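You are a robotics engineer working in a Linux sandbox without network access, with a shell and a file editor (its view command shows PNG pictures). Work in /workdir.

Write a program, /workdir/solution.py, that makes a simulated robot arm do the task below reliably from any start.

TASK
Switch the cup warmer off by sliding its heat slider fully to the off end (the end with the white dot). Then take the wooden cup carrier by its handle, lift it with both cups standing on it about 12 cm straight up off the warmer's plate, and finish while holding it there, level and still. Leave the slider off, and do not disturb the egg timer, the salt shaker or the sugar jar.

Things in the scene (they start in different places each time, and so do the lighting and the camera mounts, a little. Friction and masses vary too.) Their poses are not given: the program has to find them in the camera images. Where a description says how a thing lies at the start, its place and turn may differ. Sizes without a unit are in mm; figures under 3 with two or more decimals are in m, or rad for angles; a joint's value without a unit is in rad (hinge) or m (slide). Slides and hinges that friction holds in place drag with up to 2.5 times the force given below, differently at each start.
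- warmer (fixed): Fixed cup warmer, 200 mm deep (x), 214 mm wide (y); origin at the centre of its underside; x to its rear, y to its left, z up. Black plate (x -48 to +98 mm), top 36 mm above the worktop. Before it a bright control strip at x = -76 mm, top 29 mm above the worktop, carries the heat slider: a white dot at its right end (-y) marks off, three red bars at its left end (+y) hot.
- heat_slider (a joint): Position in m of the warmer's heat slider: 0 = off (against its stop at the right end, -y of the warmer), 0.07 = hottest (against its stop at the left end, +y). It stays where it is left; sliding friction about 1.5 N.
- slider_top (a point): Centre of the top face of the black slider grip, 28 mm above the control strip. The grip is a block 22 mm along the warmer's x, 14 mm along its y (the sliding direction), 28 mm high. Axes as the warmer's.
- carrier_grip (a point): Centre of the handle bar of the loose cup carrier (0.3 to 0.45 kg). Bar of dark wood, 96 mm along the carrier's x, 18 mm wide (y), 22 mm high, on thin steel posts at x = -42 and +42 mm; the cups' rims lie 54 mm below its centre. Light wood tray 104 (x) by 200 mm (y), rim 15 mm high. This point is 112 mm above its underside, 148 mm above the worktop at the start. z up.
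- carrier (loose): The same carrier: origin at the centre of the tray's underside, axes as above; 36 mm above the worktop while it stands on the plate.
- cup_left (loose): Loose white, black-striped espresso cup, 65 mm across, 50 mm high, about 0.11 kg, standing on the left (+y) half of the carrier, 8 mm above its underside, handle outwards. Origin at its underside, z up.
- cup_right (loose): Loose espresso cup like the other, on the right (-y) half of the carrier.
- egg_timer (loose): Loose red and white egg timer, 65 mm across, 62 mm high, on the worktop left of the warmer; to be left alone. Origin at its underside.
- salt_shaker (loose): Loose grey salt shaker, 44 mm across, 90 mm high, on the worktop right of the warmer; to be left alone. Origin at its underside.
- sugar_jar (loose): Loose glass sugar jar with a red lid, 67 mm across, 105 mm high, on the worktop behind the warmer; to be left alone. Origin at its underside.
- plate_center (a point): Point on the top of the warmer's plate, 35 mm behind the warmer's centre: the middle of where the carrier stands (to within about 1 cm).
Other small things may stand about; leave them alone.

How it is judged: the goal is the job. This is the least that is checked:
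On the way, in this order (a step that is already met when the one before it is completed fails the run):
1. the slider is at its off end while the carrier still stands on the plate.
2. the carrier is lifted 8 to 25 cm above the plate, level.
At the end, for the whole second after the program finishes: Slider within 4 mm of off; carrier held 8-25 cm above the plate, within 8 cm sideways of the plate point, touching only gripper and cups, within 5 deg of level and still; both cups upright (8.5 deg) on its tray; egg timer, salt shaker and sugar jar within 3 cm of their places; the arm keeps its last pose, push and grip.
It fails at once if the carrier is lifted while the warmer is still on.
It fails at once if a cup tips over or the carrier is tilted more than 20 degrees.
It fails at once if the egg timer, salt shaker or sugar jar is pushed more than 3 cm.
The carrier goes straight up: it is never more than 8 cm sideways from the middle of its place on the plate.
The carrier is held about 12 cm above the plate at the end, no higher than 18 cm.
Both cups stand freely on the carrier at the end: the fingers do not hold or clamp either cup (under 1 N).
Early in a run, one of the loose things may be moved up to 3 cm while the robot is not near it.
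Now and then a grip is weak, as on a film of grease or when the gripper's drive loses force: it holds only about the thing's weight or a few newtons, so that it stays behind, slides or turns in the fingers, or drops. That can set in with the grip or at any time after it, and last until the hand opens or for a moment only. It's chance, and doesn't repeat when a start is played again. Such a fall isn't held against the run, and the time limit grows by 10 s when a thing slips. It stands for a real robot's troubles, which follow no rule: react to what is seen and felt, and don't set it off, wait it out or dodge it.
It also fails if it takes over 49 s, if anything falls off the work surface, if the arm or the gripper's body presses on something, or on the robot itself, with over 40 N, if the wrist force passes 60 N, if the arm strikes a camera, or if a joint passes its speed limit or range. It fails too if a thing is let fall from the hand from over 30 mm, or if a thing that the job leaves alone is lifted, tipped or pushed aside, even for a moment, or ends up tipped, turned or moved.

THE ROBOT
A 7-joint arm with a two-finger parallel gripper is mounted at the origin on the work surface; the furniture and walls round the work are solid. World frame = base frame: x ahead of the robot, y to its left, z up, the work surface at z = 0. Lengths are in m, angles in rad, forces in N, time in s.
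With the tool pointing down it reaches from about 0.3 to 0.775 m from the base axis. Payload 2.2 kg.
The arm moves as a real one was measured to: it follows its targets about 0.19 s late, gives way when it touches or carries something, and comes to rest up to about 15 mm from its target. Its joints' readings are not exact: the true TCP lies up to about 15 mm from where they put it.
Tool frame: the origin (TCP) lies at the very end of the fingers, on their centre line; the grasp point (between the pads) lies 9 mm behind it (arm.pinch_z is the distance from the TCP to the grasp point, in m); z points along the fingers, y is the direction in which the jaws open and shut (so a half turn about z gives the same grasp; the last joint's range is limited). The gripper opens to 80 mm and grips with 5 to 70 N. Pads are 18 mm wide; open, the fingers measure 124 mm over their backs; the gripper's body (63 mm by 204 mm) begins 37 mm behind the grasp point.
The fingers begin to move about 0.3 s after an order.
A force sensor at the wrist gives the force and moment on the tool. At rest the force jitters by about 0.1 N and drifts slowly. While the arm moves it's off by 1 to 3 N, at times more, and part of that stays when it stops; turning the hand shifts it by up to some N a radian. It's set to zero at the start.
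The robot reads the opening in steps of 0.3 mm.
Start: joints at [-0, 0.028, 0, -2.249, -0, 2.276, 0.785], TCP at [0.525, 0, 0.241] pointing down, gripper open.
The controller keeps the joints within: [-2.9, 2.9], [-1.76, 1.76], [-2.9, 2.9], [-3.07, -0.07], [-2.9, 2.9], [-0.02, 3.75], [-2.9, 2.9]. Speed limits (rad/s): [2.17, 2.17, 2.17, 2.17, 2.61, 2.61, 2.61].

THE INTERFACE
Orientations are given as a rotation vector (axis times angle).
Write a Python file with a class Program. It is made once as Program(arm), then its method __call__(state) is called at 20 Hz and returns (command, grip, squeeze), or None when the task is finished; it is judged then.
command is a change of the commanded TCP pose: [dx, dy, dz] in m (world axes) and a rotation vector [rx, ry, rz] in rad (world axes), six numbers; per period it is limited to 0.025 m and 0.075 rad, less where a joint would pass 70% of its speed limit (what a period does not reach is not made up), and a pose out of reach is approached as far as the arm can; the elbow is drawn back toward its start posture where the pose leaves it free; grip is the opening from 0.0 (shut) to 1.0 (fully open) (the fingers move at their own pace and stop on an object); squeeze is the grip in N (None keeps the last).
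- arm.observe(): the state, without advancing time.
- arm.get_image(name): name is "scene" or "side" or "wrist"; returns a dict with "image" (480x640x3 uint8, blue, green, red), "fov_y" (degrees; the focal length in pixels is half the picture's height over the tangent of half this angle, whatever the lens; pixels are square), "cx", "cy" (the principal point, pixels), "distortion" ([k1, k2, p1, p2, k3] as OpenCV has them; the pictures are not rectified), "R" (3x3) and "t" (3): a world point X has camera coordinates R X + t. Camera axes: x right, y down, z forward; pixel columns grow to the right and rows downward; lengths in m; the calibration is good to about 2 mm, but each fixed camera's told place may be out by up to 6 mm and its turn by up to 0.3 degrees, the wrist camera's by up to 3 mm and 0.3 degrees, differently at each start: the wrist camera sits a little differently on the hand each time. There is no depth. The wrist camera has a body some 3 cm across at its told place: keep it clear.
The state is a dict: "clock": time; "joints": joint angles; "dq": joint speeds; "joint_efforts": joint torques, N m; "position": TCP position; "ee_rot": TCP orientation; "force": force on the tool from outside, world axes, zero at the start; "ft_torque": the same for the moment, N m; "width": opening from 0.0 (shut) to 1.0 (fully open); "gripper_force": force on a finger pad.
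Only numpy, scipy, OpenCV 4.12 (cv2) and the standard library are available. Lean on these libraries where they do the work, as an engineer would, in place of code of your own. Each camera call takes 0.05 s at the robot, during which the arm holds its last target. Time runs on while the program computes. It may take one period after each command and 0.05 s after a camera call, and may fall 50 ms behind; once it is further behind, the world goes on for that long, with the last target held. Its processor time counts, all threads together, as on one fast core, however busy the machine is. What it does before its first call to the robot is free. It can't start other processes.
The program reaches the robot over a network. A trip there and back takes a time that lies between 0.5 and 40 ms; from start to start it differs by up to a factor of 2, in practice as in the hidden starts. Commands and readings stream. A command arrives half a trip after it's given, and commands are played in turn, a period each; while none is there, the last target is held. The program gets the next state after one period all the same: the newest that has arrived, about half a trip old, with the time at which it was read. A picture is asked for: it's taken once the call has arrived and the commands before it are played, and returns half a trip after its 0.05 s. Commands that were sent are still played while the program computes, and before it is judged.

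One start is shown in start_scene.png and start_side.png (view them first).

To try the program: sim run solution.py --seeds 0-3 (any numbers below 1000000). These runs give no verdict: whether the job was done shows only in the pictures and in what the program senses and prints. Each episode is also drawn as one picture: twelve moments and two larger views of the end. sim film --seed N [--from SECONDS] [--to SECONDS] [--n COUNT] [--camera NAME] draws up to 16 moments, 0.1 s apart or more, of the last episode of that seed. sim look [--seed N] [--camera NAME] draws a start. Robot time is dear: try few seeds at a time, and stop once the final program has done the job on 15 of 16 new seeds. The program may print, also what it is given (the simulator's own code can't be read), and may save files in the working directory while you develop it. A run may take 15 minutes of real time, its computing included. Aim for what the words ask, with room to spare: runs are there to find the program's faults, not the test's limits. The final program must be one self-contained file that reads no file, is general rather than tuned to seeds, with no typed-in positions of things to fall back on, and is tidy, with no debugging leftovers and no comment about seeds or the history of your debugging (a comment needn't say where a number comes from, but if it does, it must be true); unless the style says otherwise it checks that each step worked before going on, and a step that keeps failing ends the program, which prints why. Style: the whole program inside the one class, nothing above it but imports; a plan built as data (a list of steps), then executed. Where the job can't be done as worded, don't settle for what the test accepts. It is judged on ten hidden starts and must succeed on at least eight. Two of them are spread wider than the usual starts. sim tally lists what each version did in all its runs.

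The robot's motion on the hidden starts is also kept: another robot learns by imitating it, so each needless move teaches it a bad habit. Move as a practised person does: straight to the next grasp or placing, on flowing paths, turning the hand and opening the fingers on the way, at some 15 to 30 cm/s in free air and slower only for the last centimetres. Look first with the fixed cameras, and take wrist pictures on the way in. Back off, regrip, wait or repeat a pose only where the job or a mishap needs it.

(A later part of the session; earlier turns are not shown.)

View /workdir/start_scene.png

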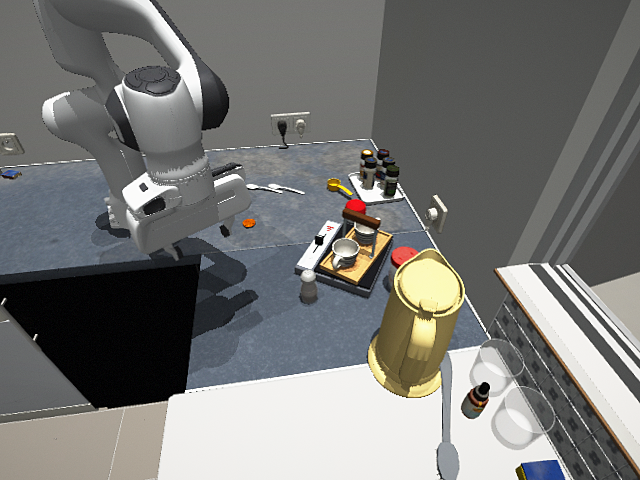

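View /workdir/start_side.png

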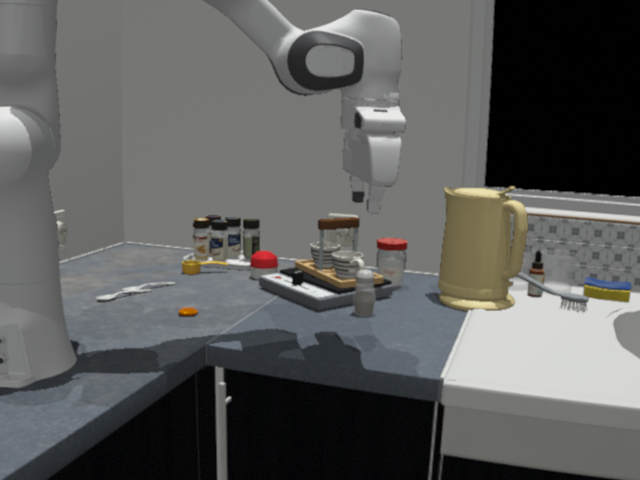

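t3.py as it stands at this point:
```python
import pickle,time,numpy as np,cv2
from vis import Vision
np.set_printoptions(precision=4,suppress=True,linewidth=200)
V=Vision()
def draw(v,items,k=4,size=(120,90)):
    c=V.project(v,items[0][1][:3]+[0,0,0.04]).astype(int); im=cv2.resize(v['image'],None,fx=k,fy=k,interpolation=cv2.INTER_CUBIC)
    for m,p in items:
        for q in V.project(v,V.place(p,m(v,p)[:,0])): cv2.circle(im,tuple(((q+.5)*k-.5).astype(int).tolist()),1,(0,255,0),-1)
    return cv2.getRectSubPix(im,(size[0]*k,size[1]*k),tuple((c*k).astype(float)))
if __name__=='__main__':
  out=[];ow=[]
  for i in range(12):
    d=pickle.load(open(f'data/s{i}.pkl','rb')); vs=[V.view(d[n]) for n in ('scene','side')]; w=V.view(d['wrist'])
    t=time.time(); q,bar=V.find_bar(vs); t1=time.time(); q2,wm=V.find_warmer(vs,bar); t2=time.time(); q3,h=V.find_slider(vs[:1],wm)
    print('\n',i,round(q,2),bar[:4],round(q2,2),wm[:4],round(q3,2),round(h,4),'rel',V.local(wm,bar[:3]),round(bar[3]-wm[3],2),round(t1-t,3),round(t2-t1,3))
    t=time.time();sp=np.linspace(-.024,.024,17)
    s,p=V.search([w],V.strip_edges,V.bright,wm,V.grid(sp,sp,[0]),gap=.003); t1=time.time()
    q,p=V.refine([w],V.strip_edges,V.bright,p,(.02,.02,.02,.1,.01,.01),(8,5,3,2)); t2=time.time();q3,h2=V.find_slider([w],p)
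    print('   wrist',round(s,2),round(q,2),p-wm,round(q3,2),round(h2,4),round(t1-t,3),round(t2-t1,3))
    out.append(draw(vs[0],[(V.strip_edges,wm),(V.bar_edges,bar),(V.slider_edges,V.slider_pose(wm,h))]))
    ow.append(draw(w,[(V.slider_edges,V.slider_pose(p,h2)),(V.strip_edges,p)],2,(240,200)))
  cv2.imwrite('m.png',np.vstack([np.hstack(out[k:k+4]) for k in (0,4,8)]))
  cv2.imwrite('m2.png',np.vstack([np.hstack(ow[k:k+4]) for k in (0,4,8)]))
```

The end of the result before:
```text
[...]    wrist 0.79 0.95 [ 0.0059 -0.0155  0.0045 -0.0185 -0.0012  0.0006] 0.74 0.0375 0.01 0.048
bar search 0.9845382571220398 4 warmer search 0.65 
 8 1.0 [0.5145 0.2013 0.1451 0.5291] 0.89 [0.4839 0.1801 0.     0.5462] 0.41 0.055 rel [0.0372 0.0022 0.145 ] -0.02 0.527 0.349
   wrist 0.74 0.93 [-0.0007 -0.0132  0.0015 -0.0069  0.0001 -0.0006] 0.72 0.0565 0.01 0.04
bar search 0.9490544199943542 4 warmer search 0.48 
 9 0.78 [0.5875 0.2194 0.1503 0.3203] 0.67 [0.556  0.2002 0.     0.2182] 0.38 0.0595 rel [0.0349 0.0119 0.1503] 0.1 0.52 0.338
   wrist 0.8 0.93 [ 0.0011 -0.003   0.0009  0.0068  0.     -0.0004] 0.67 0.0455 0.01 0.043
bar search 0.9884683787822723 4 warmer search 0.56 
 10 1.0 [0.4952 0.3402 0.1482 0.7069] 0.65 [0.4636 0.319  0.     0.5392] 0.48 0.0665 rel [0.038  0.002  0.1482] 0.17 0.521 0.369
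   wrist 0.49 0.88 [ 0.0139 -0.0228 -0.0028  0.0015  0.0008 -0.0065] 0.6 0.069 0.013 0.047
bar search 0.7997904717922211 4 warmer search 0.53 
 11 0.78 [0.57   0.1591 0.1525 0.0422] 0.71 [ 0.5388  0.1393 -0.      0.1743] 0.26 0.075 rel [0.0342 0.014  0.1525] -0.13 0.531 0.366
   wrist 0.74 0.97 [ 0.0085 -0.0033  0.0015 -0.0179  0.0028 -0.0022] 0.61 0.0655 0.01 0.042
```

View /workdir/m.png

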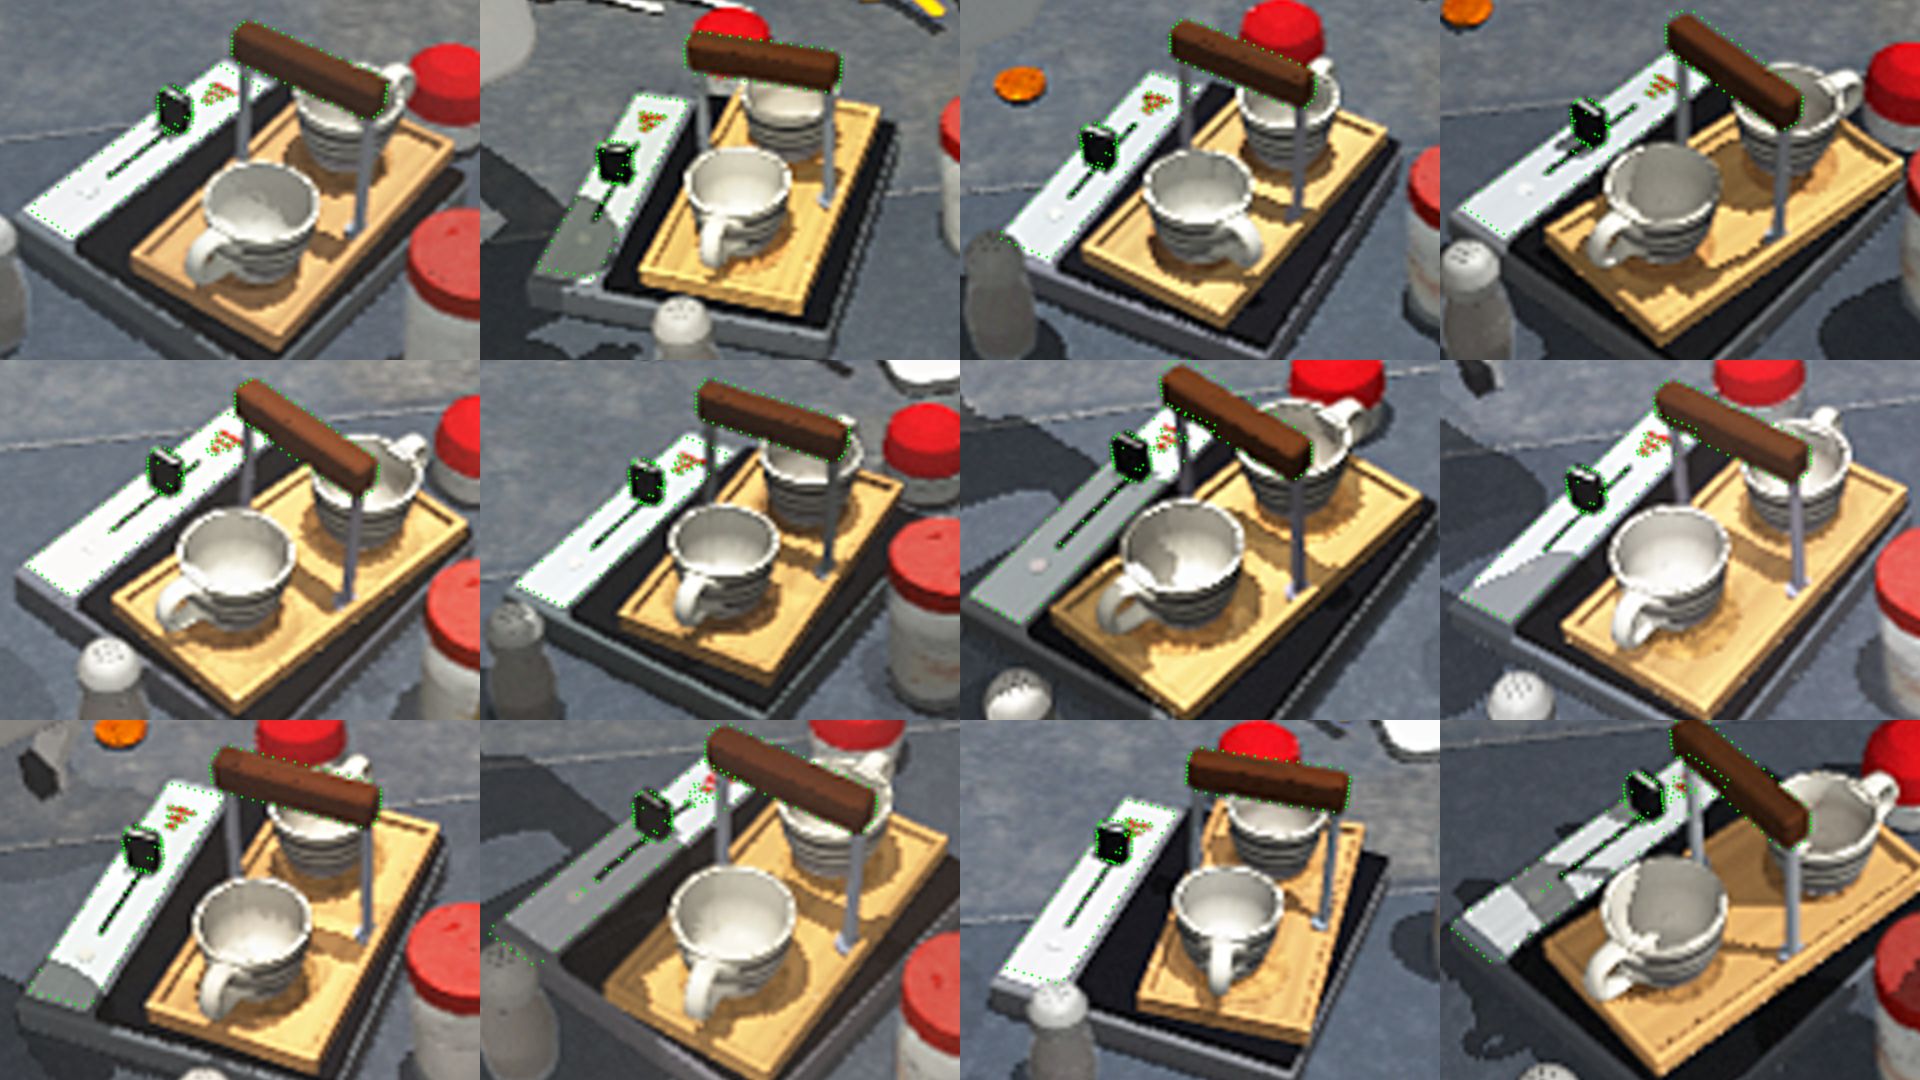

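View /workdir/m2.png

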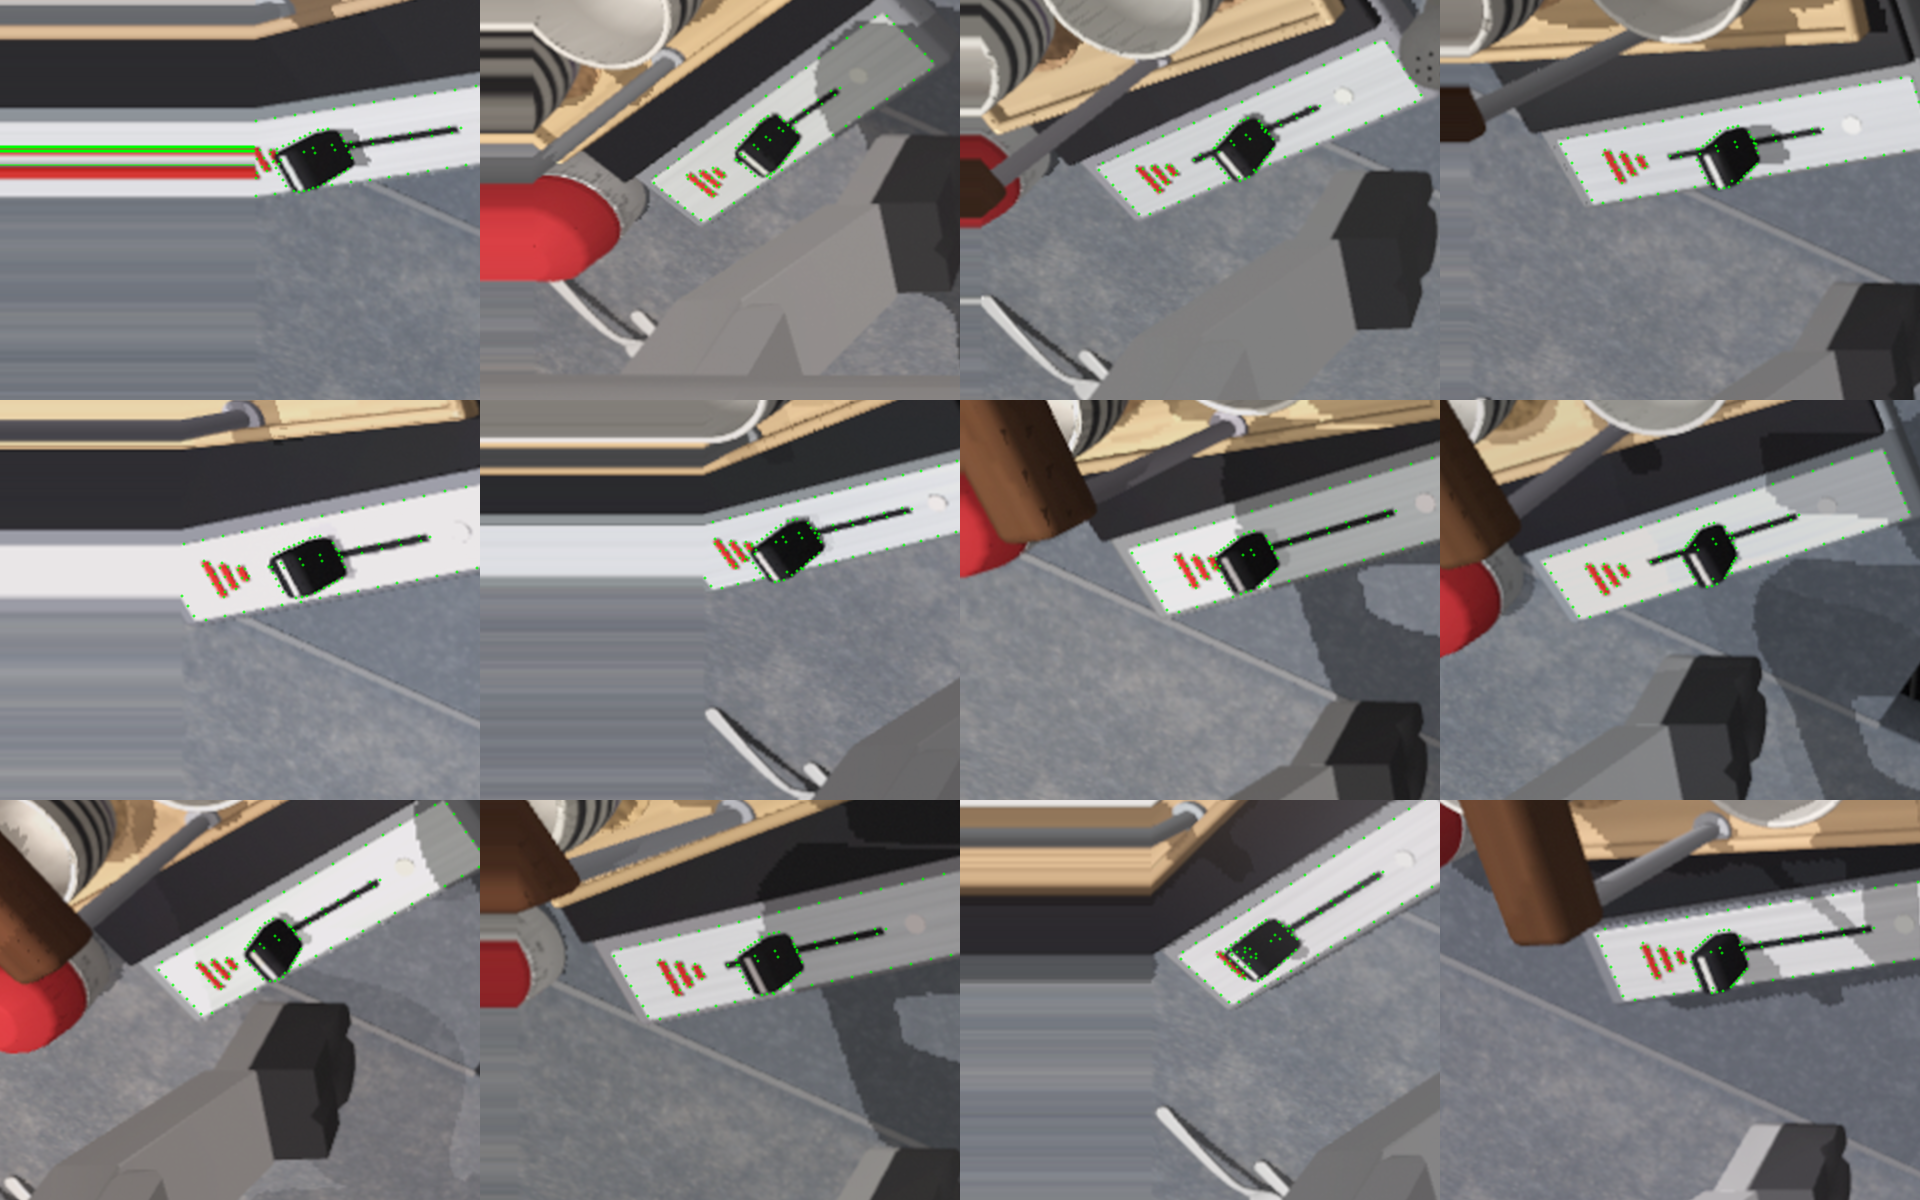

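```bash
cd /workdir; cat > solution.py <<'E'
import itertools

import cv2
import numpy as np
from scipy.spatial.transform import Rotation


class Program:
    """Pushes the warmer's slider to off with the shut fingers, then lifts the carrier by its bar.

    Things are found by fitting their edges to the pictures: roughly with the fixed cameras, then
    with the wrist camera, which puts them in the frame of the arm's own readings.
    A thing's pose is (x, y, z, yaw, pitch, roll); the carrier's origin is the centre of its bar.
    A hand pose is (x, y, z, yaw, lean about x, lean about y), pointing down.
    """

    PERIOD = 0.05
    LAG = 0.19

    # The warmer, in its own frame.
    PLATE_X = 0.035
    STRIP_X, STRIP_Z = -0.076, 0.029
    STRIP_SIZE = (0.040, 0.190)
    SLOT_SIZE = (0.003, 0.084)
    RED_BARS = ((0.058, 0.008), (0.066, 0.014), (0.074, 0.020))  # y, length
    SLIDER_SIZE = np.array([0.022, 0.014, 0.028])
    SLIDER_OFF, SLIDER_TRAVEL = -0.035, 0.070

    # The carrier.
    BAR_HEIGHT = 0.148
    BAR_SIZE = np.array([0.096, 0.018, 0.022])
    TRAY_SIZE = np.array([0.104, 0.200, 0.015])
    TRAY_CENTRE = np.array([0.0, 0.0, -0.1045])

    # The hand.
    FULL_OPENING = 0.080
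    FINGER = 0.012           # thickness of a fingertip
    LAST_JOINT_LIMIT = 2.80
    TURN_RATE = 1.44
    LEAN = np.radians(15)    # keeps the hand's body away from the bar while at the slider
    HOVER_Z = 0.135          # the hand's body clears the bar when the TCP is this high
    PUSH_Z = 0.044
    PUSH_GAP = 0.010
    STOP_FORCE = 7.0
    OVER_BAR = 0.042
    GRIP_OPENING = 0.056
    SQUEEZE = 60.0
    LIFT = 0.120

    def __init__(self, arm):
        self.arm = arm
        # name, action, the step to go back to when it fails, tries
        self.plan = [
            ("find the warmer and the carrier", self.survey, "find the warmer and the carrier", 3),
            ("reach beside the slider", self.reach_slider, "find the warmer and the carrier", 3),
            ("push the slider to off", self.push_slider, "reach beside the slider", 3),
            ("reach the bar", self.reach_bar, "reach the bar", 3),
            ("grip the bar", self.grip_bar, "reach the bar", 3),
            ("lift the carrier", self.lift_carrier, "reach the bar", 4),
        ]
        self.strip = self.strip_outline()
        self.lens_maps = {}
        self.warmer = self.carrier = self.heat = None
        self.state = self.settled = self.commanded = None
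        self.strokes, self.history = [], []
        self.time = 0.0
        self.bias = np.zeros(6)
        self.opening, self.squeeze = self.FULL_OPENING, 20.0
        self.commands = self.execute()

    def __call__(self, state):
        self.state = state
        return next(self.commands, None)

    def execute(self):
        """Runs the plan. An action yields commands and returns None, or what went wrong."""
        self.settled = self.hand(0.0)
        self.commanded = self.settled.copy()
        names = [step[0] for step in self.plan]
        failures = dict.fromkeys(names, 0)
        index = 0
        while index < len(self.plan):
            name, action, fallback, tries = self.plan[index]
            trouble = yield from action()
            if trouble is None:
                index += 1
                continue
            failures[name] += 1
            print(f"{self.state['clock']:.1f} s: could not {name}: {trouble}")
            if failures[name] >= tries:
                print(f"Giving up after {tries} tries.")
                return
            index = names.index(fallback)
        print("The slider is off and the carrier is held level above the plate.")

    # ------------------------------------------------------------------ steps

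    def survey(self):
        views = [self.look("scene"), self.look("side")]
        carrier = self.find_carrier(views)
        warmer = None if carrier is None else self.find_warmer(views[0], carrier)
        if warmer is None:
            yield from self.wait(0.3)
            return "the fixed cameras do not show the " + ("carrier" if carrier is None else "warmer")
        self.carrier, self.warmer = carrier, warmer
        self.heat = self.find_slider(views[0], warmer)[1]
        return None

    def reach_slider(self):
        """Comes down on the slider's hot side, turned so that the wrist camera is away from the bar."""
        def beside(z):
            return self.slider_hand(self.heat + self.PUSH_GAP, z)

        self.opening, self.squeeze = 0.0, 20.0
        shift = beside(self.HOVER_Z) - self.aim()
        duration = max(abs(shift[3]) / self.TURN_RATE + 0.3, np.linalg.norm(shift[:3]) / 0.18, 0.7)
        self.stroke(shift * (0, 0, 0, 1, 0, 0), duration, ramp=0.3)
        self.stroke(shift * (1, 1, 0, 0, 1, 1), duration - 0.2, ramp=0.5)
        self.stroke(shift * (0, 0, 1, 0, 0, 0), duration, delay=0.25, ramp=0.7)
        yield from self.wait(duration - 0.3)
        for _ in range(4):
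            if self.track_warmer(0.030):
                break
            yield from self.wait(0.2)
        else:
            return "the wrist camera does not show the slider"
        self.steer(beside(self.HOVER_Z), 0.5)
        self.stroke(beside(self.PUSH_Z) - self.aim(), 0.9)
        yield from self.wait(0.45)
        if self.track_warmer(0.006):
            self.steer(beside(self.PUSH_Z), 0.4)
        free = self.force()
        for _ in range(40):
            yield self.tick()
            if self.force()[2] - free[2] > 8.0:
                yield from self.retreat(self.HOVER_Z - self.PUSH_Z)
                return "the fingers met something on the way down"
            if self.remaining() <= 0 and abs(self.miss()[2]) < 0.005:
                return None
        yield from self.retreat(self.HOVER_Z - self.PUSH_Z)
        return "the hand did not get there"

    def push_slider(self):
        """Pushes until the stop is felt, then checks the slider while rising from it."""
        toward_hot = self.turn(self.warmer)[:, 1]
        free, bias = self.force(), self.bias.copy()
        shift = self.slider_hand(-0.004, self.PUSH_Z) - self.aim()
        duration = 0.45 + np.linalg.norm(shift[:3]) / 0.10
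        self.stroke(shift, duration)
        for _ in range(round((duration + 1.5) / self.PERIOD)):
            yield self.tick()
            push = (self.force() - free) @ toward_hot
            left = self.miss()[:3] @ -toward_hot
            if push > (self.STOP_FORCE if left < 0.012 else 2.5 * self.STOP_FORCE):
                break
        self.halt()
        wound_up = ((self.bias - bias)[:3] @ toward_hot) * np.r_[toward_hot, 0, 0, 0]
        self.bias -= wound_up
        self.settled += wound_up
        self.stroke(np.r_[0.014 * toward_hot, 0, 0, 0], 0.4)
        self.stroke((0, 0, self.carrier[2] + self.OVER_BAR - self.aim()[2], 0, 0, 0), 1.0, delay=0.05)
        yield from self.wait(0.45)
        self.opening = self.GRIP_OPENING
        for _ in range(4):
            if self.track_warmer(0.006):
                return None if self.heat < 0.0025 else f"it stands {1000 * self.heat:.0f} mm from off"
            yield from self.wait(0.15)
        return "the wrist camera does not show the slider"

    def reach_bar(self):
        """Moves over the bar with the fingers opening, and comes down astride it."""
        self.opening = self.GRIP_OPENING
        shift = self.bar_hand(self.OVER_BAR) - self.aim()
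        duration = max(abs(shift[3]) / self.TURN_RATE + 0.3, 0.3 + np.linalg.norm(shift[:3]) / 0.18)
        delay = self.remaining() if abs(shift[3]) > 0.5 else 0.0
        self.stroke(shift, duration, delay=delay, ramp=0.45)
        yield from self.wait(self.remaining() - 0.2)
        for _ in range(4):
            if self.track_carrier(0.042):
                break
            yield from self.wait(0.2)
        else:
            return "the wrist camera does not show it"
        self.steer(self.bar_hand(self.OVER_BAR), 0.4)
        while np.linalg.norm(self.miss()[:2]) > 0.035 and self.remaining() > 0:
            yield self.tick()
        self.stroke(self.bar_hand(0.0) - self.aim(), 0.7)
        yield from self.wait(0.35)
        if self.track_carrier(0.006):
            self.steer(self.bar_hand(0.0), 0.3)
        free = self.force()
        for _ in range(50):
            yield self.tick()
            if self.force()[2] - free[2] > 8.0:
                yield from self.retreat(self.OVER_BAR)
                return "the fingers met something on the way down"
            if self.remaining() <= 0 and np.linalg.norm(self.miss()[:3]) < 0.006:
                return None
        return "the hand did not get there"

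    def grip_bar(self):
        self.opening, self.squeeze = 0.0, self.SQUEEZE
        last = self.width()
        for _ in range(36):
            yield self.tick()
            if self.on_bar() and last - self.width() < 0.0005 and self.state["gripper_force"] > 1.0:
                return None
            last = self.width()
        trouble = f"the fingers stopped {1000 * self.width():.0f} mm apart"
        yield from self.let_go()
        return trouble

    def lift_carrier(self):
        """Lifts straight up, watching the carrier in the hand; puts it back if it slips."""
        standing, start, free = self.carrier.copy(), self.hand(), self.force()
        self.stroke((0, 0, self.LIFT, 0, 0, 0), 1.4)
        trouble = None
        for count in range(1, 80):
            yield self.tick()
            risen = self.hand() - start
            still = self.remaining() <= 0 and np.abs(self.state["dq"]).max() < 0.03 and abs(self.miss()[2]) < 0.008
            if not self.on_bar():
                trouble = "it left the fingers"
            elif still or count % 7 == 0:
                trouble = self.slip(standing, start)
            if trouble:
                break
            if still:
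                return None
        trouble = trouble or "the hand did not come to rest at its height"
        yield from self.put_back(start, free)
        self.carrier = standing
        return trouble

    def slip(self, standing, start):
        return None

    def put_back(self, start, free):
        yield from self.let_go()

    def let_go(self):
        self.opening = self.GRIP_OPENING
        for _ in range(24):
            yield self.tick()
            if self.width() > self.BAR_SIZE[1] + 0.015:
                break

    def retreat(self, height):
        self.halt()
        self.stroke((0, 0, height, 0, 0, 0), 0.7)
        yield from self.wait(0.7)

    # ------------------------------------------------------------------ hand poses

    def slider_hand(self, heat, z):
        """The shut fingers against the hot side of a slider that stands at `heat`."""
        y = self.SLIDER_OFF + heat + self.SLIDER_SIZE[1] / 2 + self.FINGER
        point = self.place(self.warmer, (self.STRIP_X + 0.002, y, z))
        yaw = min(self.warmer[3] + np.pi, self.yaw_limit(point))
        return np.r_[point, yaw, -self.LEAN * self.turn(self.warmer)[:2, 1]]

    def bar_hand(self, above):
        """The pads just below the bar's middle, raised by `above`."""
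        point = self.carrier[:3] + (0, 0, above - self.arm.pinch_z - 0.002)
        yaw = self.carrier[3] + np.pi
        if yaw > self.yaw_limit(point) + 0.05 or abs(yaw - self.aim()[3]) > np.pi / 2:
            yaw -= np.pi
        return np.r_[point, min(yaw, self.yaw_limit(point)), 0, 0]

    def yaw_limit(self, point):
        """The largest yaw that the last joint allows the hand at a point."""
        return np.arctan2(point[1], point[0]) + np.pi / 4 + self.LAST_JOINT_LIMIT

    @staticmethod
    def attitude(hand):
        return Rotation.from_rotvec((hand[4], hand[5], 0)) * Rotation.from_euler("ZX", (hand[3], np.pi))

    def hand(self, yaw_near=None):
        """The hand's pose as the arm reads it."""
        yaw_near = self.reference()[3] if yaw_near is None else yaw_near
        attitude = Rotation.from_rotvec(self.state["ee_rot"])
        lean = Rotation.align_vectors(attitude.apply((0, 0, 1)), (0, 0, -1))[0]
        x_axis = (lean.inv() * attitude).apply((1, 0, 0))
        yaw = yaw_near + (np.arctan2(x_axis[1], x_axis[0]) - yaw_near + np.pi) % (2 * np.pi) - np.pi
        return np.r_[self.state["position"], yaw, lean.as_rotvec()[:2]]

    def force(self):
        return np.array(self.state["force"], float)

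    def width(self):
        return self.state["width"] * self.FULL_OPENING

    def on_bar(self):
        return abs(self.width() - self.BAR_SIZE[1]) < 0.004

    # ------------------------------------------------------------------ motion

    def stroke(self, shift, duration, delay=0.0, ramp=np.inf):
        """Adds a smooth move to those under way; overlapping strokes make a flowing path."""
        self.strokes.append((np.array(shift, float), self.time + delay, duration, min(ramp, duration / 2)))

    def steer(self, goal, duration):
        """Bends the path so that it ends at `goal`."""
        shift = goal - self.aim()
        self.stroke(shift, max(duration, np.linalg.norm(shift[:3]) / 0.06, abs(shift[3]) / 0.5))

    def halt(self):
        self.settled, self.strokes = self.reference(), []

    def aim(self):
        return self.settled + sum(stroke[0] for stroke in self.strokes)

    def miss(self):
        return self.aim() - self.hand()

    def remaining(self):
        return max([start + duration - self.time - 1e-6 for _, start, duration, _ in self.strokes], default=0.0)

    def reference(self):
        def covered(t, ramp):
            u = min(max(t / ramp, 0.0), 1.0)
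            return ramp * (u - np.sin(np.pi * u) / np.pi) / 2 + max(t - ramp, 0.0)

        pose = self.settled.copy()
        for shift, start, duration, ramp in self.strokes:
            t = self.time - start
            pose += shift * (covered(t, ramp) - covered(t - duration + ramp, ramp)) / (duration - ramp)
        return pose

    def tick(self):
        """The next command: the reference, plus a bias that takes out the arm's standing error."""
        clock = self.state["clock"]
        self.history = self.history[-20:] + [np.r_[clock, self.reference()]]
        times, *columns = np.transpose(self.history)
        due = np.array([np.interp(clock - self.LAG, times, column) for column in columns])
        limit = np.array([0.010, 0.010, 0.010, 0.02, 0.02, 0.02])
        self.bias = np.clip(self.bias + 0.1 * np.clip(due - self.hand(), -limit, limit), -3 * limit, 3 * limit)
        self.time += self.PERIOD
        step = self.reference() + self.bias - self.commanded
        step /= max(1.0, np.linalg.norm(step[:3]) / 0.024, np.linalg.norm(step[3:]) / 0.074)
        turn = self.attitude(self.commanded + step) * self.attitude(self.commanded).inv()
        self.commanded += step
        return np.r_[step[:3], turn.as_rotvec()], self.opening / self.FULL_OPENING, self.squeeze

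    def wait(self, seconds):
        for _ in range(round(seconds / self.PERIOD)):
            yield self.tick()

    # ------------------------------------------------------------------ finding things

    def find_carrier(self, views):
        """Tries the largest brown patches of the first view as the bar."""
        scene = views[0]
        bars = [self.layer(view, self.brown, self.bar_edges) for view in views]
        mask = cv2.morphologyEx((bars[0]["shade"] > 0.5).astype(np.uint8), cv2.MORPH_OPEN, np.ones((4, 4)))
        _, _, stats, centres = cv2.connectedComponentsWithStats(mask)
        best = (0.4, None)
        for centre in centres[1:][np.argsort(-stats[1:, cv2.CC_STAT_AREA])[:4]]:
            ray = np.linalg.solve(scene["P"][:, :3], np.r_[centre, 1])
            point = scene["eye"] + ray * (self.BAR_HEIGHT - scene["eye"][2]) / ray[2]
            guess = np.r_[point, np.arctan2(point[1], point[0]), 0, 0]
            found = self.search(bars, guess, self.grid(0.018, 0.006), np.radians(np.arange(-72, 73, 12)), 0.007, 1.0)
            best = max(best, found, key=lambda item: item[0])
        if best[1] is None:
            return None
        trays = [self.layer(view, self.wood, self.tray_edges) for view in views]
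        share, pose = self.refine(bars + trays, best[1], (0.02, 0.02, 0.001, 0.3, 0.002, 0.002), (8, 5, 3))
        return pose if share > 0.3 else None

    def find_warmer(self, view, carrier):
        layers = [self.layer(view, self.bright, lambda *_: self.strip)]
        guess = np.r_[self.place(carrier, (-self.PLATE_X, 0, 0))[:2], 0, carrier[3], 0, 0]
        _, pose = self.search(layers, guess, self.grid(0.044, 0.004), np.radians(np.arange(-24, 25, 3)), 0.004, 0.5)
        _, pose = self.search(layers, pose, self.grid(0.016, 0.002), np.radians([-1.5, 0, 1.5]), 0.0025, 0.3)
        share, pose = self.refine(layers, pose, (0.01, 0.01, 0.0005, 0.1, 0.002, 0.002), (3, 2))
        return pose if share > 0.45 else None

    def find_slider(self, view, warmer):
        """Returns how well the slider shows and how far it stands from off."""
        half = self.SLIDER_TRAVEL / 2
        centre = (self.STRIP_X, self.SLIDER_OFF + half, self.STRIP_Z + self.SLIDER_SIZE[2] / 2)
        shifts = np.outer(np.arange(-half - 0.003, half + 0.003, 0.0005), self.turn(warmer)[:, 1])
        score, pose = self.search([self.layer(view, self.dark, self.slider_edges)],
                                  np.r_[self.place(warmer, centre), warmer[3:]], shifts, [0], 0.0015, 2.0)
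        return score, self.local(warmer, pose[:3])[1] - self.SLIDER_OFF

    def track_warmer(self, span):
        """Updates the warmer and the slider from a wrist picture, if it shows them well."""
        view = self.look("wrist")
        layers = [self.layer(view, self.bright, lambda *_: self.strip)]
        _, pose = self.search(layers, self.warmer, self.grid(span, 0.003), [0], 0.003, 0.5)
        share, pose = self.refine(layers, pose, (0.02, 0.02, 0.02, 0.1, 0.01, 0.01), (12, 8, 5, 3))
        score, heat = self.find_slider(view, pose)
        self.note("warmer", view, share, pose, score, heat)
        if share < 0.55 or score < 0.25:
            return False
        self.carrier = self.carrier + np.r_[pose[:3] - self.warmer[:3], 0, 0, 0]
        self.warmer, self.heat = pose, heat
        return True

    def track_carrier(self, span):
        """Updates the carrier from a wrist picture, if it shows it well."""
        view = self.look("wrist")
        layers = [self.layer(view, self.brown, self.bar_edges), self.layer(view, self.wood, self.tray_edges)]
        yaws = [0] if span < 0.01 else [-0.15, 0, 0.15]
        _, pose = self.search(layers, self.carrier, self.grid(span, 0.006), yaws, 0.006, 1.0)
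        share, pose = self.refine(layers, pose, (0.02, 0.02, 0.01, 0.2, 0.02, 0.02), (20, 12, 6, 3))
        self.note("carrier", view, share, pose)
        if share < 0.35:
            return False
        self.carrier = pose
        return True

    def note(self, *a):
        pass

    # ------------------------------------------------------------------ edge models
    # Each row holds a point on an edge, its normal toward the lower shade, and the edge's direction.

    def strip_outline(self):
        """The control strip's border, its slot and its red bars."""
        rectangles = [(0.0, self.STRIP_SIZE, (18, 7), 1), (0.0, self.SLOT_SIZE, (8, 1), -1)]
        rectangles += [(y, (length, 0.004), (1, round(length / 0.005)), -1) for y, length in self.RED_BARS]
        edges = []
        for (y, size, counts, sign), axis, side in itertools.product(rectangles, (0, 1), (-1, 1)):
            normal, along = np.eye(3)[axis] * side, np.eye(3)[1 - axis]
            middle = (self.STRIP_X, y, self.STRIP_Z) + normal * size[axis] / 2
            for share in (np.arange(counts[axis]) + 0.5) / counts[axis] - 0.5:
                edges.append((middle + along * size[1 - axis] * share, normal * sign, along))
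        return np.array(edges)

    def box_edges(self, view, pose, centre, size, radius):
        """The silhouette of a box with rounded edges."""
        corners = centre + np.array(list(itertools.product((-1, 1), repeat=3))) * (size / 2 - radius)
        flat = self.project(view, self.place(pose, corners))
        starts = corners[cv2.convexHull(flat.astype(np.float32), returnPoints=False).ravel()]
        sides = np.roll(starts, 1, 0) - starts
        lengths = np.linalg.norm(sides, axis=1, keepdims=True)
        normals = np.cross(sides, starts - self.local(pose, view["eye"]))
        normals *= np.sign((normals * (starts - centre)).sum(1, keepdims=True))
        normals /= np.linalg.norm(normals, axis=1, keepdims=True) + 1e-12
        counts = np.clip(lengths.ravel() / 0.003, 3, 16).astype(int)
        side = np.repeat(np.arange(len(starts)), counts)
        shares = np.concatenate([(np.arange(count) + 0.5) / count for count in counts])[:, None]
        points = starts[side] + sides[side] * shares + radius * normals[side]
        return np.stack([points, normals[side], (sides / lengths)[side]], 1)

    def bar_edges(self, view, pose):
        return self.box_edges(view, pose, 0.0, self.BAR_SIZE, 0.004)

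    def tray_edges(self, view, pose):
        return self.box_edges(view, pose, self.TRAY_CENTRE, self.TRAY_SIZE, 0.002)

    def slider_edges(self, view, pose):
        return self.box_edges(view, pose, 0.0, self.SLIDER_SIZE, 0.003)

    @staticmethod
    def bright(b, g, r):
        return cv2.log(g + 20)

    @staticmethod
    def dark(b, g, r):
        return -cv2.log(g + 20)

    @staticmethod
    def brown(b, g, r):
        hue = (g - b) / np.maximum(r - b, 1)
        return np.clip(np.minimum.reduce([4 * (r - b) / (r + 10), 8 * hue - 0.65, 4.6 - 8 * hue]), 0, 1)

    @staticmethod
    def wood(b, g, r):
        return np.clip(np.minimum(3.5 * (r - b), 7 * (g - b)) / (r + 20), 0, 1)

    # ------------------------------------------------------------------ fitting edges to pictures

    def look(self, name):
        """A rectified picture's colour planes, with its projection matrix and the camera's place."""
        shot = self.arm.get_image(name)
        height, width = shot["image"].shape[:2]
        focal = height / 2 / np.tan(np.radians(shot["fov_y"]) / 2)
        K = np.array([[focal, 0, shot["cx"]], [0, focal, shot["cy"]], [0, 0, 1]])
        if name not in self.lens_maps:
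            self.lens_maps[name] = cv2.initUndistortRectifyMap(
                K, np.array(shot["distortion"], float), None, K, (width, height), cv2.CV_16SC2)
        image = cv2.remap(shot["image"], *self.lens_maps[name], cv2.INTER_LINEAR, borderMode=cv2.BORDER_REPLICATE)
        R, t = np.array(shot["R"], float), np.array(shot["t"], float)
        return {"planes": [plane.astype(np.float32) for plane in cv2.split(image)],
                "P": K @ np.c_[R, t], "eye": -R.T @ t}

    @staticmethod
    def layer(view, shade, edges):
        """A view, the shade in which a part stands out in it, and that part's edge model."""
        return {**view, "shade": shade(*view["planes"]), "edges": edges}

    @staticmethod
    def turn(pose):
        return Rotation.from_euler("ZYX", pose[3:]).as_matrix()

    def place(self, pose, points):
        return np.asarray(points) @ self.turn(pose).T + pose[:3]

    def local(self, pose, points):
        return (np.asarray(points) - pose[:3]) @ self.turn(pose)

    @staticmethod
    def project(view, points):
        return cv2.perspectiveTransform(points.reshape(1, -1, 3), view["P"]).reshape(*points.shape[:-1], 2)

    @staticmethod
    def sample(layer, pixels):
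        return cv2.remap(layer["shade"], pixels.astype(np.float32), None, cv2.INTER_LINEAR, borderValue=np.nan)

    @staticmethod
    def grid(span, step):
        axis = np.arange(-span, span + step / 2, step)
        return np.array(list(itertools.product(axis, axis, [0.0])))

    def search(self, layers, pose, shifts, yaws, gap, contrast):
        """The shift and turn of a pose that give the most contrast across its edges, and its score."""
        best = (-np.inf, pose)
        for yaw in yaws:
            turned = pose + (0, 0, 0, yaw, 0, 0)
            score = np.zeros(len(shifts))
            for layer in layers:
                points, normals, _ = layer["edges"](layer, turned).swapaxes(0, 1)
                probes = self.place(turned, np.r_[points - gap * normals, points + gap * normals])
                probes = np.float32(probes).ravel() + np.tile(np.float32(shifts), len(probes))
                inner, outer = np.hsplit(self.sample(layer, self.project(layer, probes.reshape(len(shifts), -1, 3))), 2)
                score += cv2.patchNaNs(np.clip((inner - outer) / contrast, -1, 1)).mean(1) / len(layers)
            if score.max() > best[0]:
                best = (score.max(), turned + np.r_[shifts[score.argmax()], 0, 0, 0])
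        return best

    def match(self, layer, pose, reach):
        """Per model point: the pixels to the picture's edge (NaN if none) and their rate with the pose."""
        points, normals, tangents = layer["edges"](layer, pose).swapaxes(0, 1)
        base, out, along = self.project(layer, self.place(pose, points + 0.001 * np.stack([0 * points, normals, tangents])))
        across = (along - base)[:, ::-1] * (1, -1)
        across *= np.sign(((out - base) * across).sum(1, keepdims=True)) / (np.linalg.norm(across, axis=1, keepdims=True) + 1e-9)
        steps = np.arange(-reach - 1, reach + 1.01, 0.5)
        profile = self.sample(layer, base[:, None] + across[:, None] * steps[:, None])
        drop, steps = np.nan_to_num(profile[:, :-4] - profile[:, 4:]), steps[2:-2]
        peak = (np.minimum(drop, 0.6) * (1 - 0.5 * (steps / reach) ** 2)).argmax(1)
        weight = np.maximum(drop, 0) ** 2 * (np.abs(steps - steps[peak, None]) <= 2) + 1e-9
        offset = np.where(drop[np.arange(len(drop)), peak] > 0.12, weight @ steps / weight.sum(1), np.nan)
        nudged = pose + 1e-4 * np.eye(6)
        moved = points @ Rotation.from_euler("ZYX", nudged[:, 3:]).as_matrix().swapaxes(1, 2) + nudged[:, None, :3]
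        return offset, ((self.project(layer, moved) - base) * across).sum(2).T / 1e-4

    def refine(self, layers, prior, spread, reaches):
        """Robust fit of a pose to the edges near it; returns the share of edge points that agree, too."""
        spread, change = np.array(spread), np.zeros(6)
        for reach in reaches:
            offsets, rates = zip(*(self.match(layer, prior + change * spread, reach) for layer in layers))
            offsets, rates = np.concatenate(offsets), np.vstack(rates) * spread
            found = np.isfinite(offsets)
            misses, rates = offsets[found], rates[found]
            wanted = misses + rates @ change
            for _ in range(5):
                weights = 1 / (1 + (misses / (0.3 * reach)) ** 2)
                change = np.linalg.solve(rates.T * weights @ rates + np.eye(6), rates.T * weights @ wanted)
                misses = wanted - rates @ change
        return np.sum(np.abs(misses) < 1.5) / len(offsets), prior + change * spread
E
cat > devtail.py <<'E'


import pickle, os, time as _t
Base = Program
class Program(Base):
    def __init__(s, arm):
        s.log=[]; s.pics=[]; s.notes=[]
        class A:
            pinch_z=arm.pinch_z
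            def get_image(_,n):
                im=arm.get_image(n); s.pics.append((n,s.state['clock'],im)); return im
        Base.__init__(s,A())
        np.set_printoptions(precision=4,suppress=True,linewidth=200)
    def note(s,kind,view,*a):
        s.notes.append((len(s.pics)-1,kind,a))
        print(f"{s.state['clock']:.2f}",kind,*[np.round(x,4) for x in a])
    def __call__(s,st):
        t=_t.process_time()
        r=Base.__call__(s,st)
        s.log.append(dict(st,ref=s.reference(),cmd=s.commanded.copy(),bias=s.bias.copy(),hand=s.hand(),open=s.opening,cpu=_t.process_time()-t,warmer=s.warmer,carrier=s.carrier))
        if r is None:
            os.makedirs('/workdir/runs',exist_ok=True)
            k=len(os.listdir('/workdir/runs')); print('run',k,'end',round(st['clock'],2))
            pickle.dump((s.log,s.pics,s.notes),open(f'/workdir/runs/r{k}.pkl','wb'))
        return r
E
cat > t3.py <<'E'
import pickle,time,numpy as np,cv2
from solution import Program
np.set_printoptions(precision=4,suppress=True,linewidth=200)
class A:
    pinch_z=.0088
    def get_image(s,n): return s.d[n]
a=A();V=Program(a)
def draw(v,items,k=4,size=(120,90),c=None):
    if c is None: c=V.project(v,items[0][1][None,:3]+[0,0,0.04])[0]
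    im=cv2.resize(cv2.merge(v['planes']).astype(np.uint8),None,fx=k,fy=k,interpolation=cv2.INTER_CUBIC)
    for m,p in items:
        for q in V.project(v,V.place(p,m(v,p)[:,0])): cv2.circle(im,tuple(np.clip((q+.5)*k-.5,-99,9999).round().astype(int).tolist()),1,(0,255,0),-1)
    return cv2.getRectSubPix(im,(size[0]*k,size[1]*k),tuple((np.array(c)*k).astype(float)))
if __name__=='__main__':
  out=[]
  V.note=lambda k,v,*x:print('    ',*x)
  for i in range(12):
    a.d=pickle.load(open(f'data/s{i}.pkl','rb'))
    t=time.time(); list(V.survey()); t1=time.time(); print(i,V.carrier,V.warmer,round(V.heat,4),round(t1-t,3))
    out.append(draw(V.look('scene'),[(lambda *_:V.strip,V.warmer),(V.bar_edges,V.carrier),(V.tray_edges,V.carrier)]))
    t=time.time();w=V.warmer;V.track_warmer(.03); print('    ',V.warmer-w,time.time()-t)
  cv2.imwrite('m.png',np.vstack([np.hstack(out[k:k+4]) for k in (0,4,8)]))
E
OMP_NUM_THREADS=1 python3 t3.py
```

```text
0 [0.5691 0.3105 0.1467 0.2181 0.0001 0.0003] [0.5297 0.3002 0.0001 0.1726 0.0002 0.0003] 0.059 0.283
     0.6630434782608695 [ 0.5421  0.2775  0.0001  0.1586 -0.0002 -0.0033] 0.6122636795043945 0.05900000000000005
     [ 0.0124 -0.0227  0.     -0.0141 -0.0004 -0.0037] 0.018203258514404297
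1 [ 0.4503  0.2978  0.1451  0.5924 -0.0004  0.0014] [0.4264 0.2804 0.0001 0.6295 0.0002 0.0004] 0.0355 0.19
     0.8913043478260869 [ 0.4268  0.2679 -0.0011  0.6253  0.0006 -0.0018] 0.5641545057296753 0.039500000000000035
     [ 0.0004 -0.0125 -0.0012 -0.0042  0.0005 -0.0021] 0.012538671493530273
2 [ 0.4758  0.2649  0.1435  0.336   0.0001 -0.0001] [0.4533 0.2525 0.     0.4444 0.0002 0.0001] 0.0305 0.173
     0.9239130434782609 [ 0.4558  0.2391 -0.0003  0.4351 -0.0005  0.0008] 0.5058091282844543 0.03350000000000003
     [ 0.0025 -0.0134 -0.0003 -0.0093 -0.0007  0.0007] 0.011668682098388672
3 [0.5509 0.2356 0.1507 0.0691 0.0003 0.0008] [0.5164 0.2278 0.0001 0.2058 0.0002 0.0003] 0.035 0.171
     0.9347826086956522 [ 0.5198  0.2094 -0.002   0.186  -0.0009  0.0001] 0.579724907875061 0.03600000000000003
     [ 0.0034 -0.0184 -0.0021 -0.0197 -0.0011 -0.0003] 0.01501917839050293
4 [0.5948 0.2739 0.1482 0.0861 0.0004 0.0013] [0.5575 0.2673 0.0001 0.2042 0.0002 0.0003] 0.046 0.194
     0.6956521739130435 [ 0.577   0.2378  0.0133  0.1959 -0.0031  0.0015] 0.4491335451602936 0.04850000000000003
     [ 0.0195 -0.0295  0.0133 -0.0084 -0.0033  0.0013] 0.01083064079284668
5 [0.4931 0.3306 0.1477 0.3559 0.0004 0.0013] [0.4658 0.3164 0.0001 0.2685 0.0002 0.0003] 0.057 0.169
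     0.6413043478260869 [ 0.485   0.2808  0.0143  0.2632 -0.0017 -0.004 ] 0.3928799033164978 0.058500000000000024
     [ 0.0192 -0.0356  0.0143 -0.0053 -0.0019 -0.0043] 0.010576963424682617
6 [ 0.5691  0.1915  0.1511  0.1587  0.0002 -0.001 ] [ 0.5423  0.183   0.      0.2995  0.0001 -0.    ] 0.068 0.2
     0.9347826086956522 [ 0.5488  0.1718 -0.0008  0.2877 -0.0009  0.003 ] 0.6583779454231262 0.0665000000000001
     [ 0.0065 -0.0112 -0.0008 -0.0118 -0.001   0.003 ] 0.011424064636230469
7 [0.5414 0.1775 0.1501 0.2857 0.0001 0.0004] [0.5022 0.1618 0.     0.3514 0.0002 0.0002] 0.0385 0.186
     0.9456521739130435 [ 0.5078  0.1466  0.0045  0.3321 -0.0015  0.0027] 0.6632093787193298 0.03750000000000003
     [ 0.0056 -0.0152  0.0044 -0.0194 -0.0018  0.0025] 0.010806798934936523
8 [ 0.5142  0.2008  0.1446  0.5049 -0.0002  0.0013] [0.4844 0.1793 0.0001 0.5486 0.0002 0.0004] 0.0555 0.183
     0.9239130434782609 [0.4831 0.167  0.0016 0.5385 0.0002 0.0009] 0.6082121133804321 0.056500000000000036
     [-0.0013 -0.0123  0.0015 -0.0101 -0.      0.0005] 0.012145280838012695
9 [0.5872 0.2194 0.15   0.3219 0.     0.0015] [0.5527 0.2139 0.     0.2305 0.0002 0.0001] 0.047 0.19
     0.9347826086956522 [ 0.5571  0.1973  0.0008  0.2246 -0.0003  0.0011] 0.5892202258110046 0.04500000000000004
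     [ 0.0043 -0.0166  0.0007 -0.006  -0.0005  0.001 ] 0.011782407760620117
10 [ 0.495   0.3398  0.148   0.6627 -0.0002  0.0011] [0.4649 0.3175 0.     0.5387 0.0001 0.0002] 0.066 0.204
     0.8369565217391305 [ 0.4774  0.2963 -0.0029  0.5394  0.0005 -0.006 ] 0.5584797263145447 0.06900000000000006
     [ 0.0126 -0.0213 -0.0029  0.0007  0.0004 -0.0062] 0.015664100646972656
11 [0.5692 0.159  0.1524 0.0587 0.0004 0.    ] [ 0.5394  0.1376 -0.      0.1746  0.0001 -0.0003] 0.071 0.219
     0.9456521739130435 [ 0.5473  0.136   0.0014  0.1566  0.0033 -0.0011] 0.5219126343727112 0.06550000000000006
     [ 0.0078 -0.0015  0.0014 -0.018   0.0032 -0.0008] 0.010620355606079102
```

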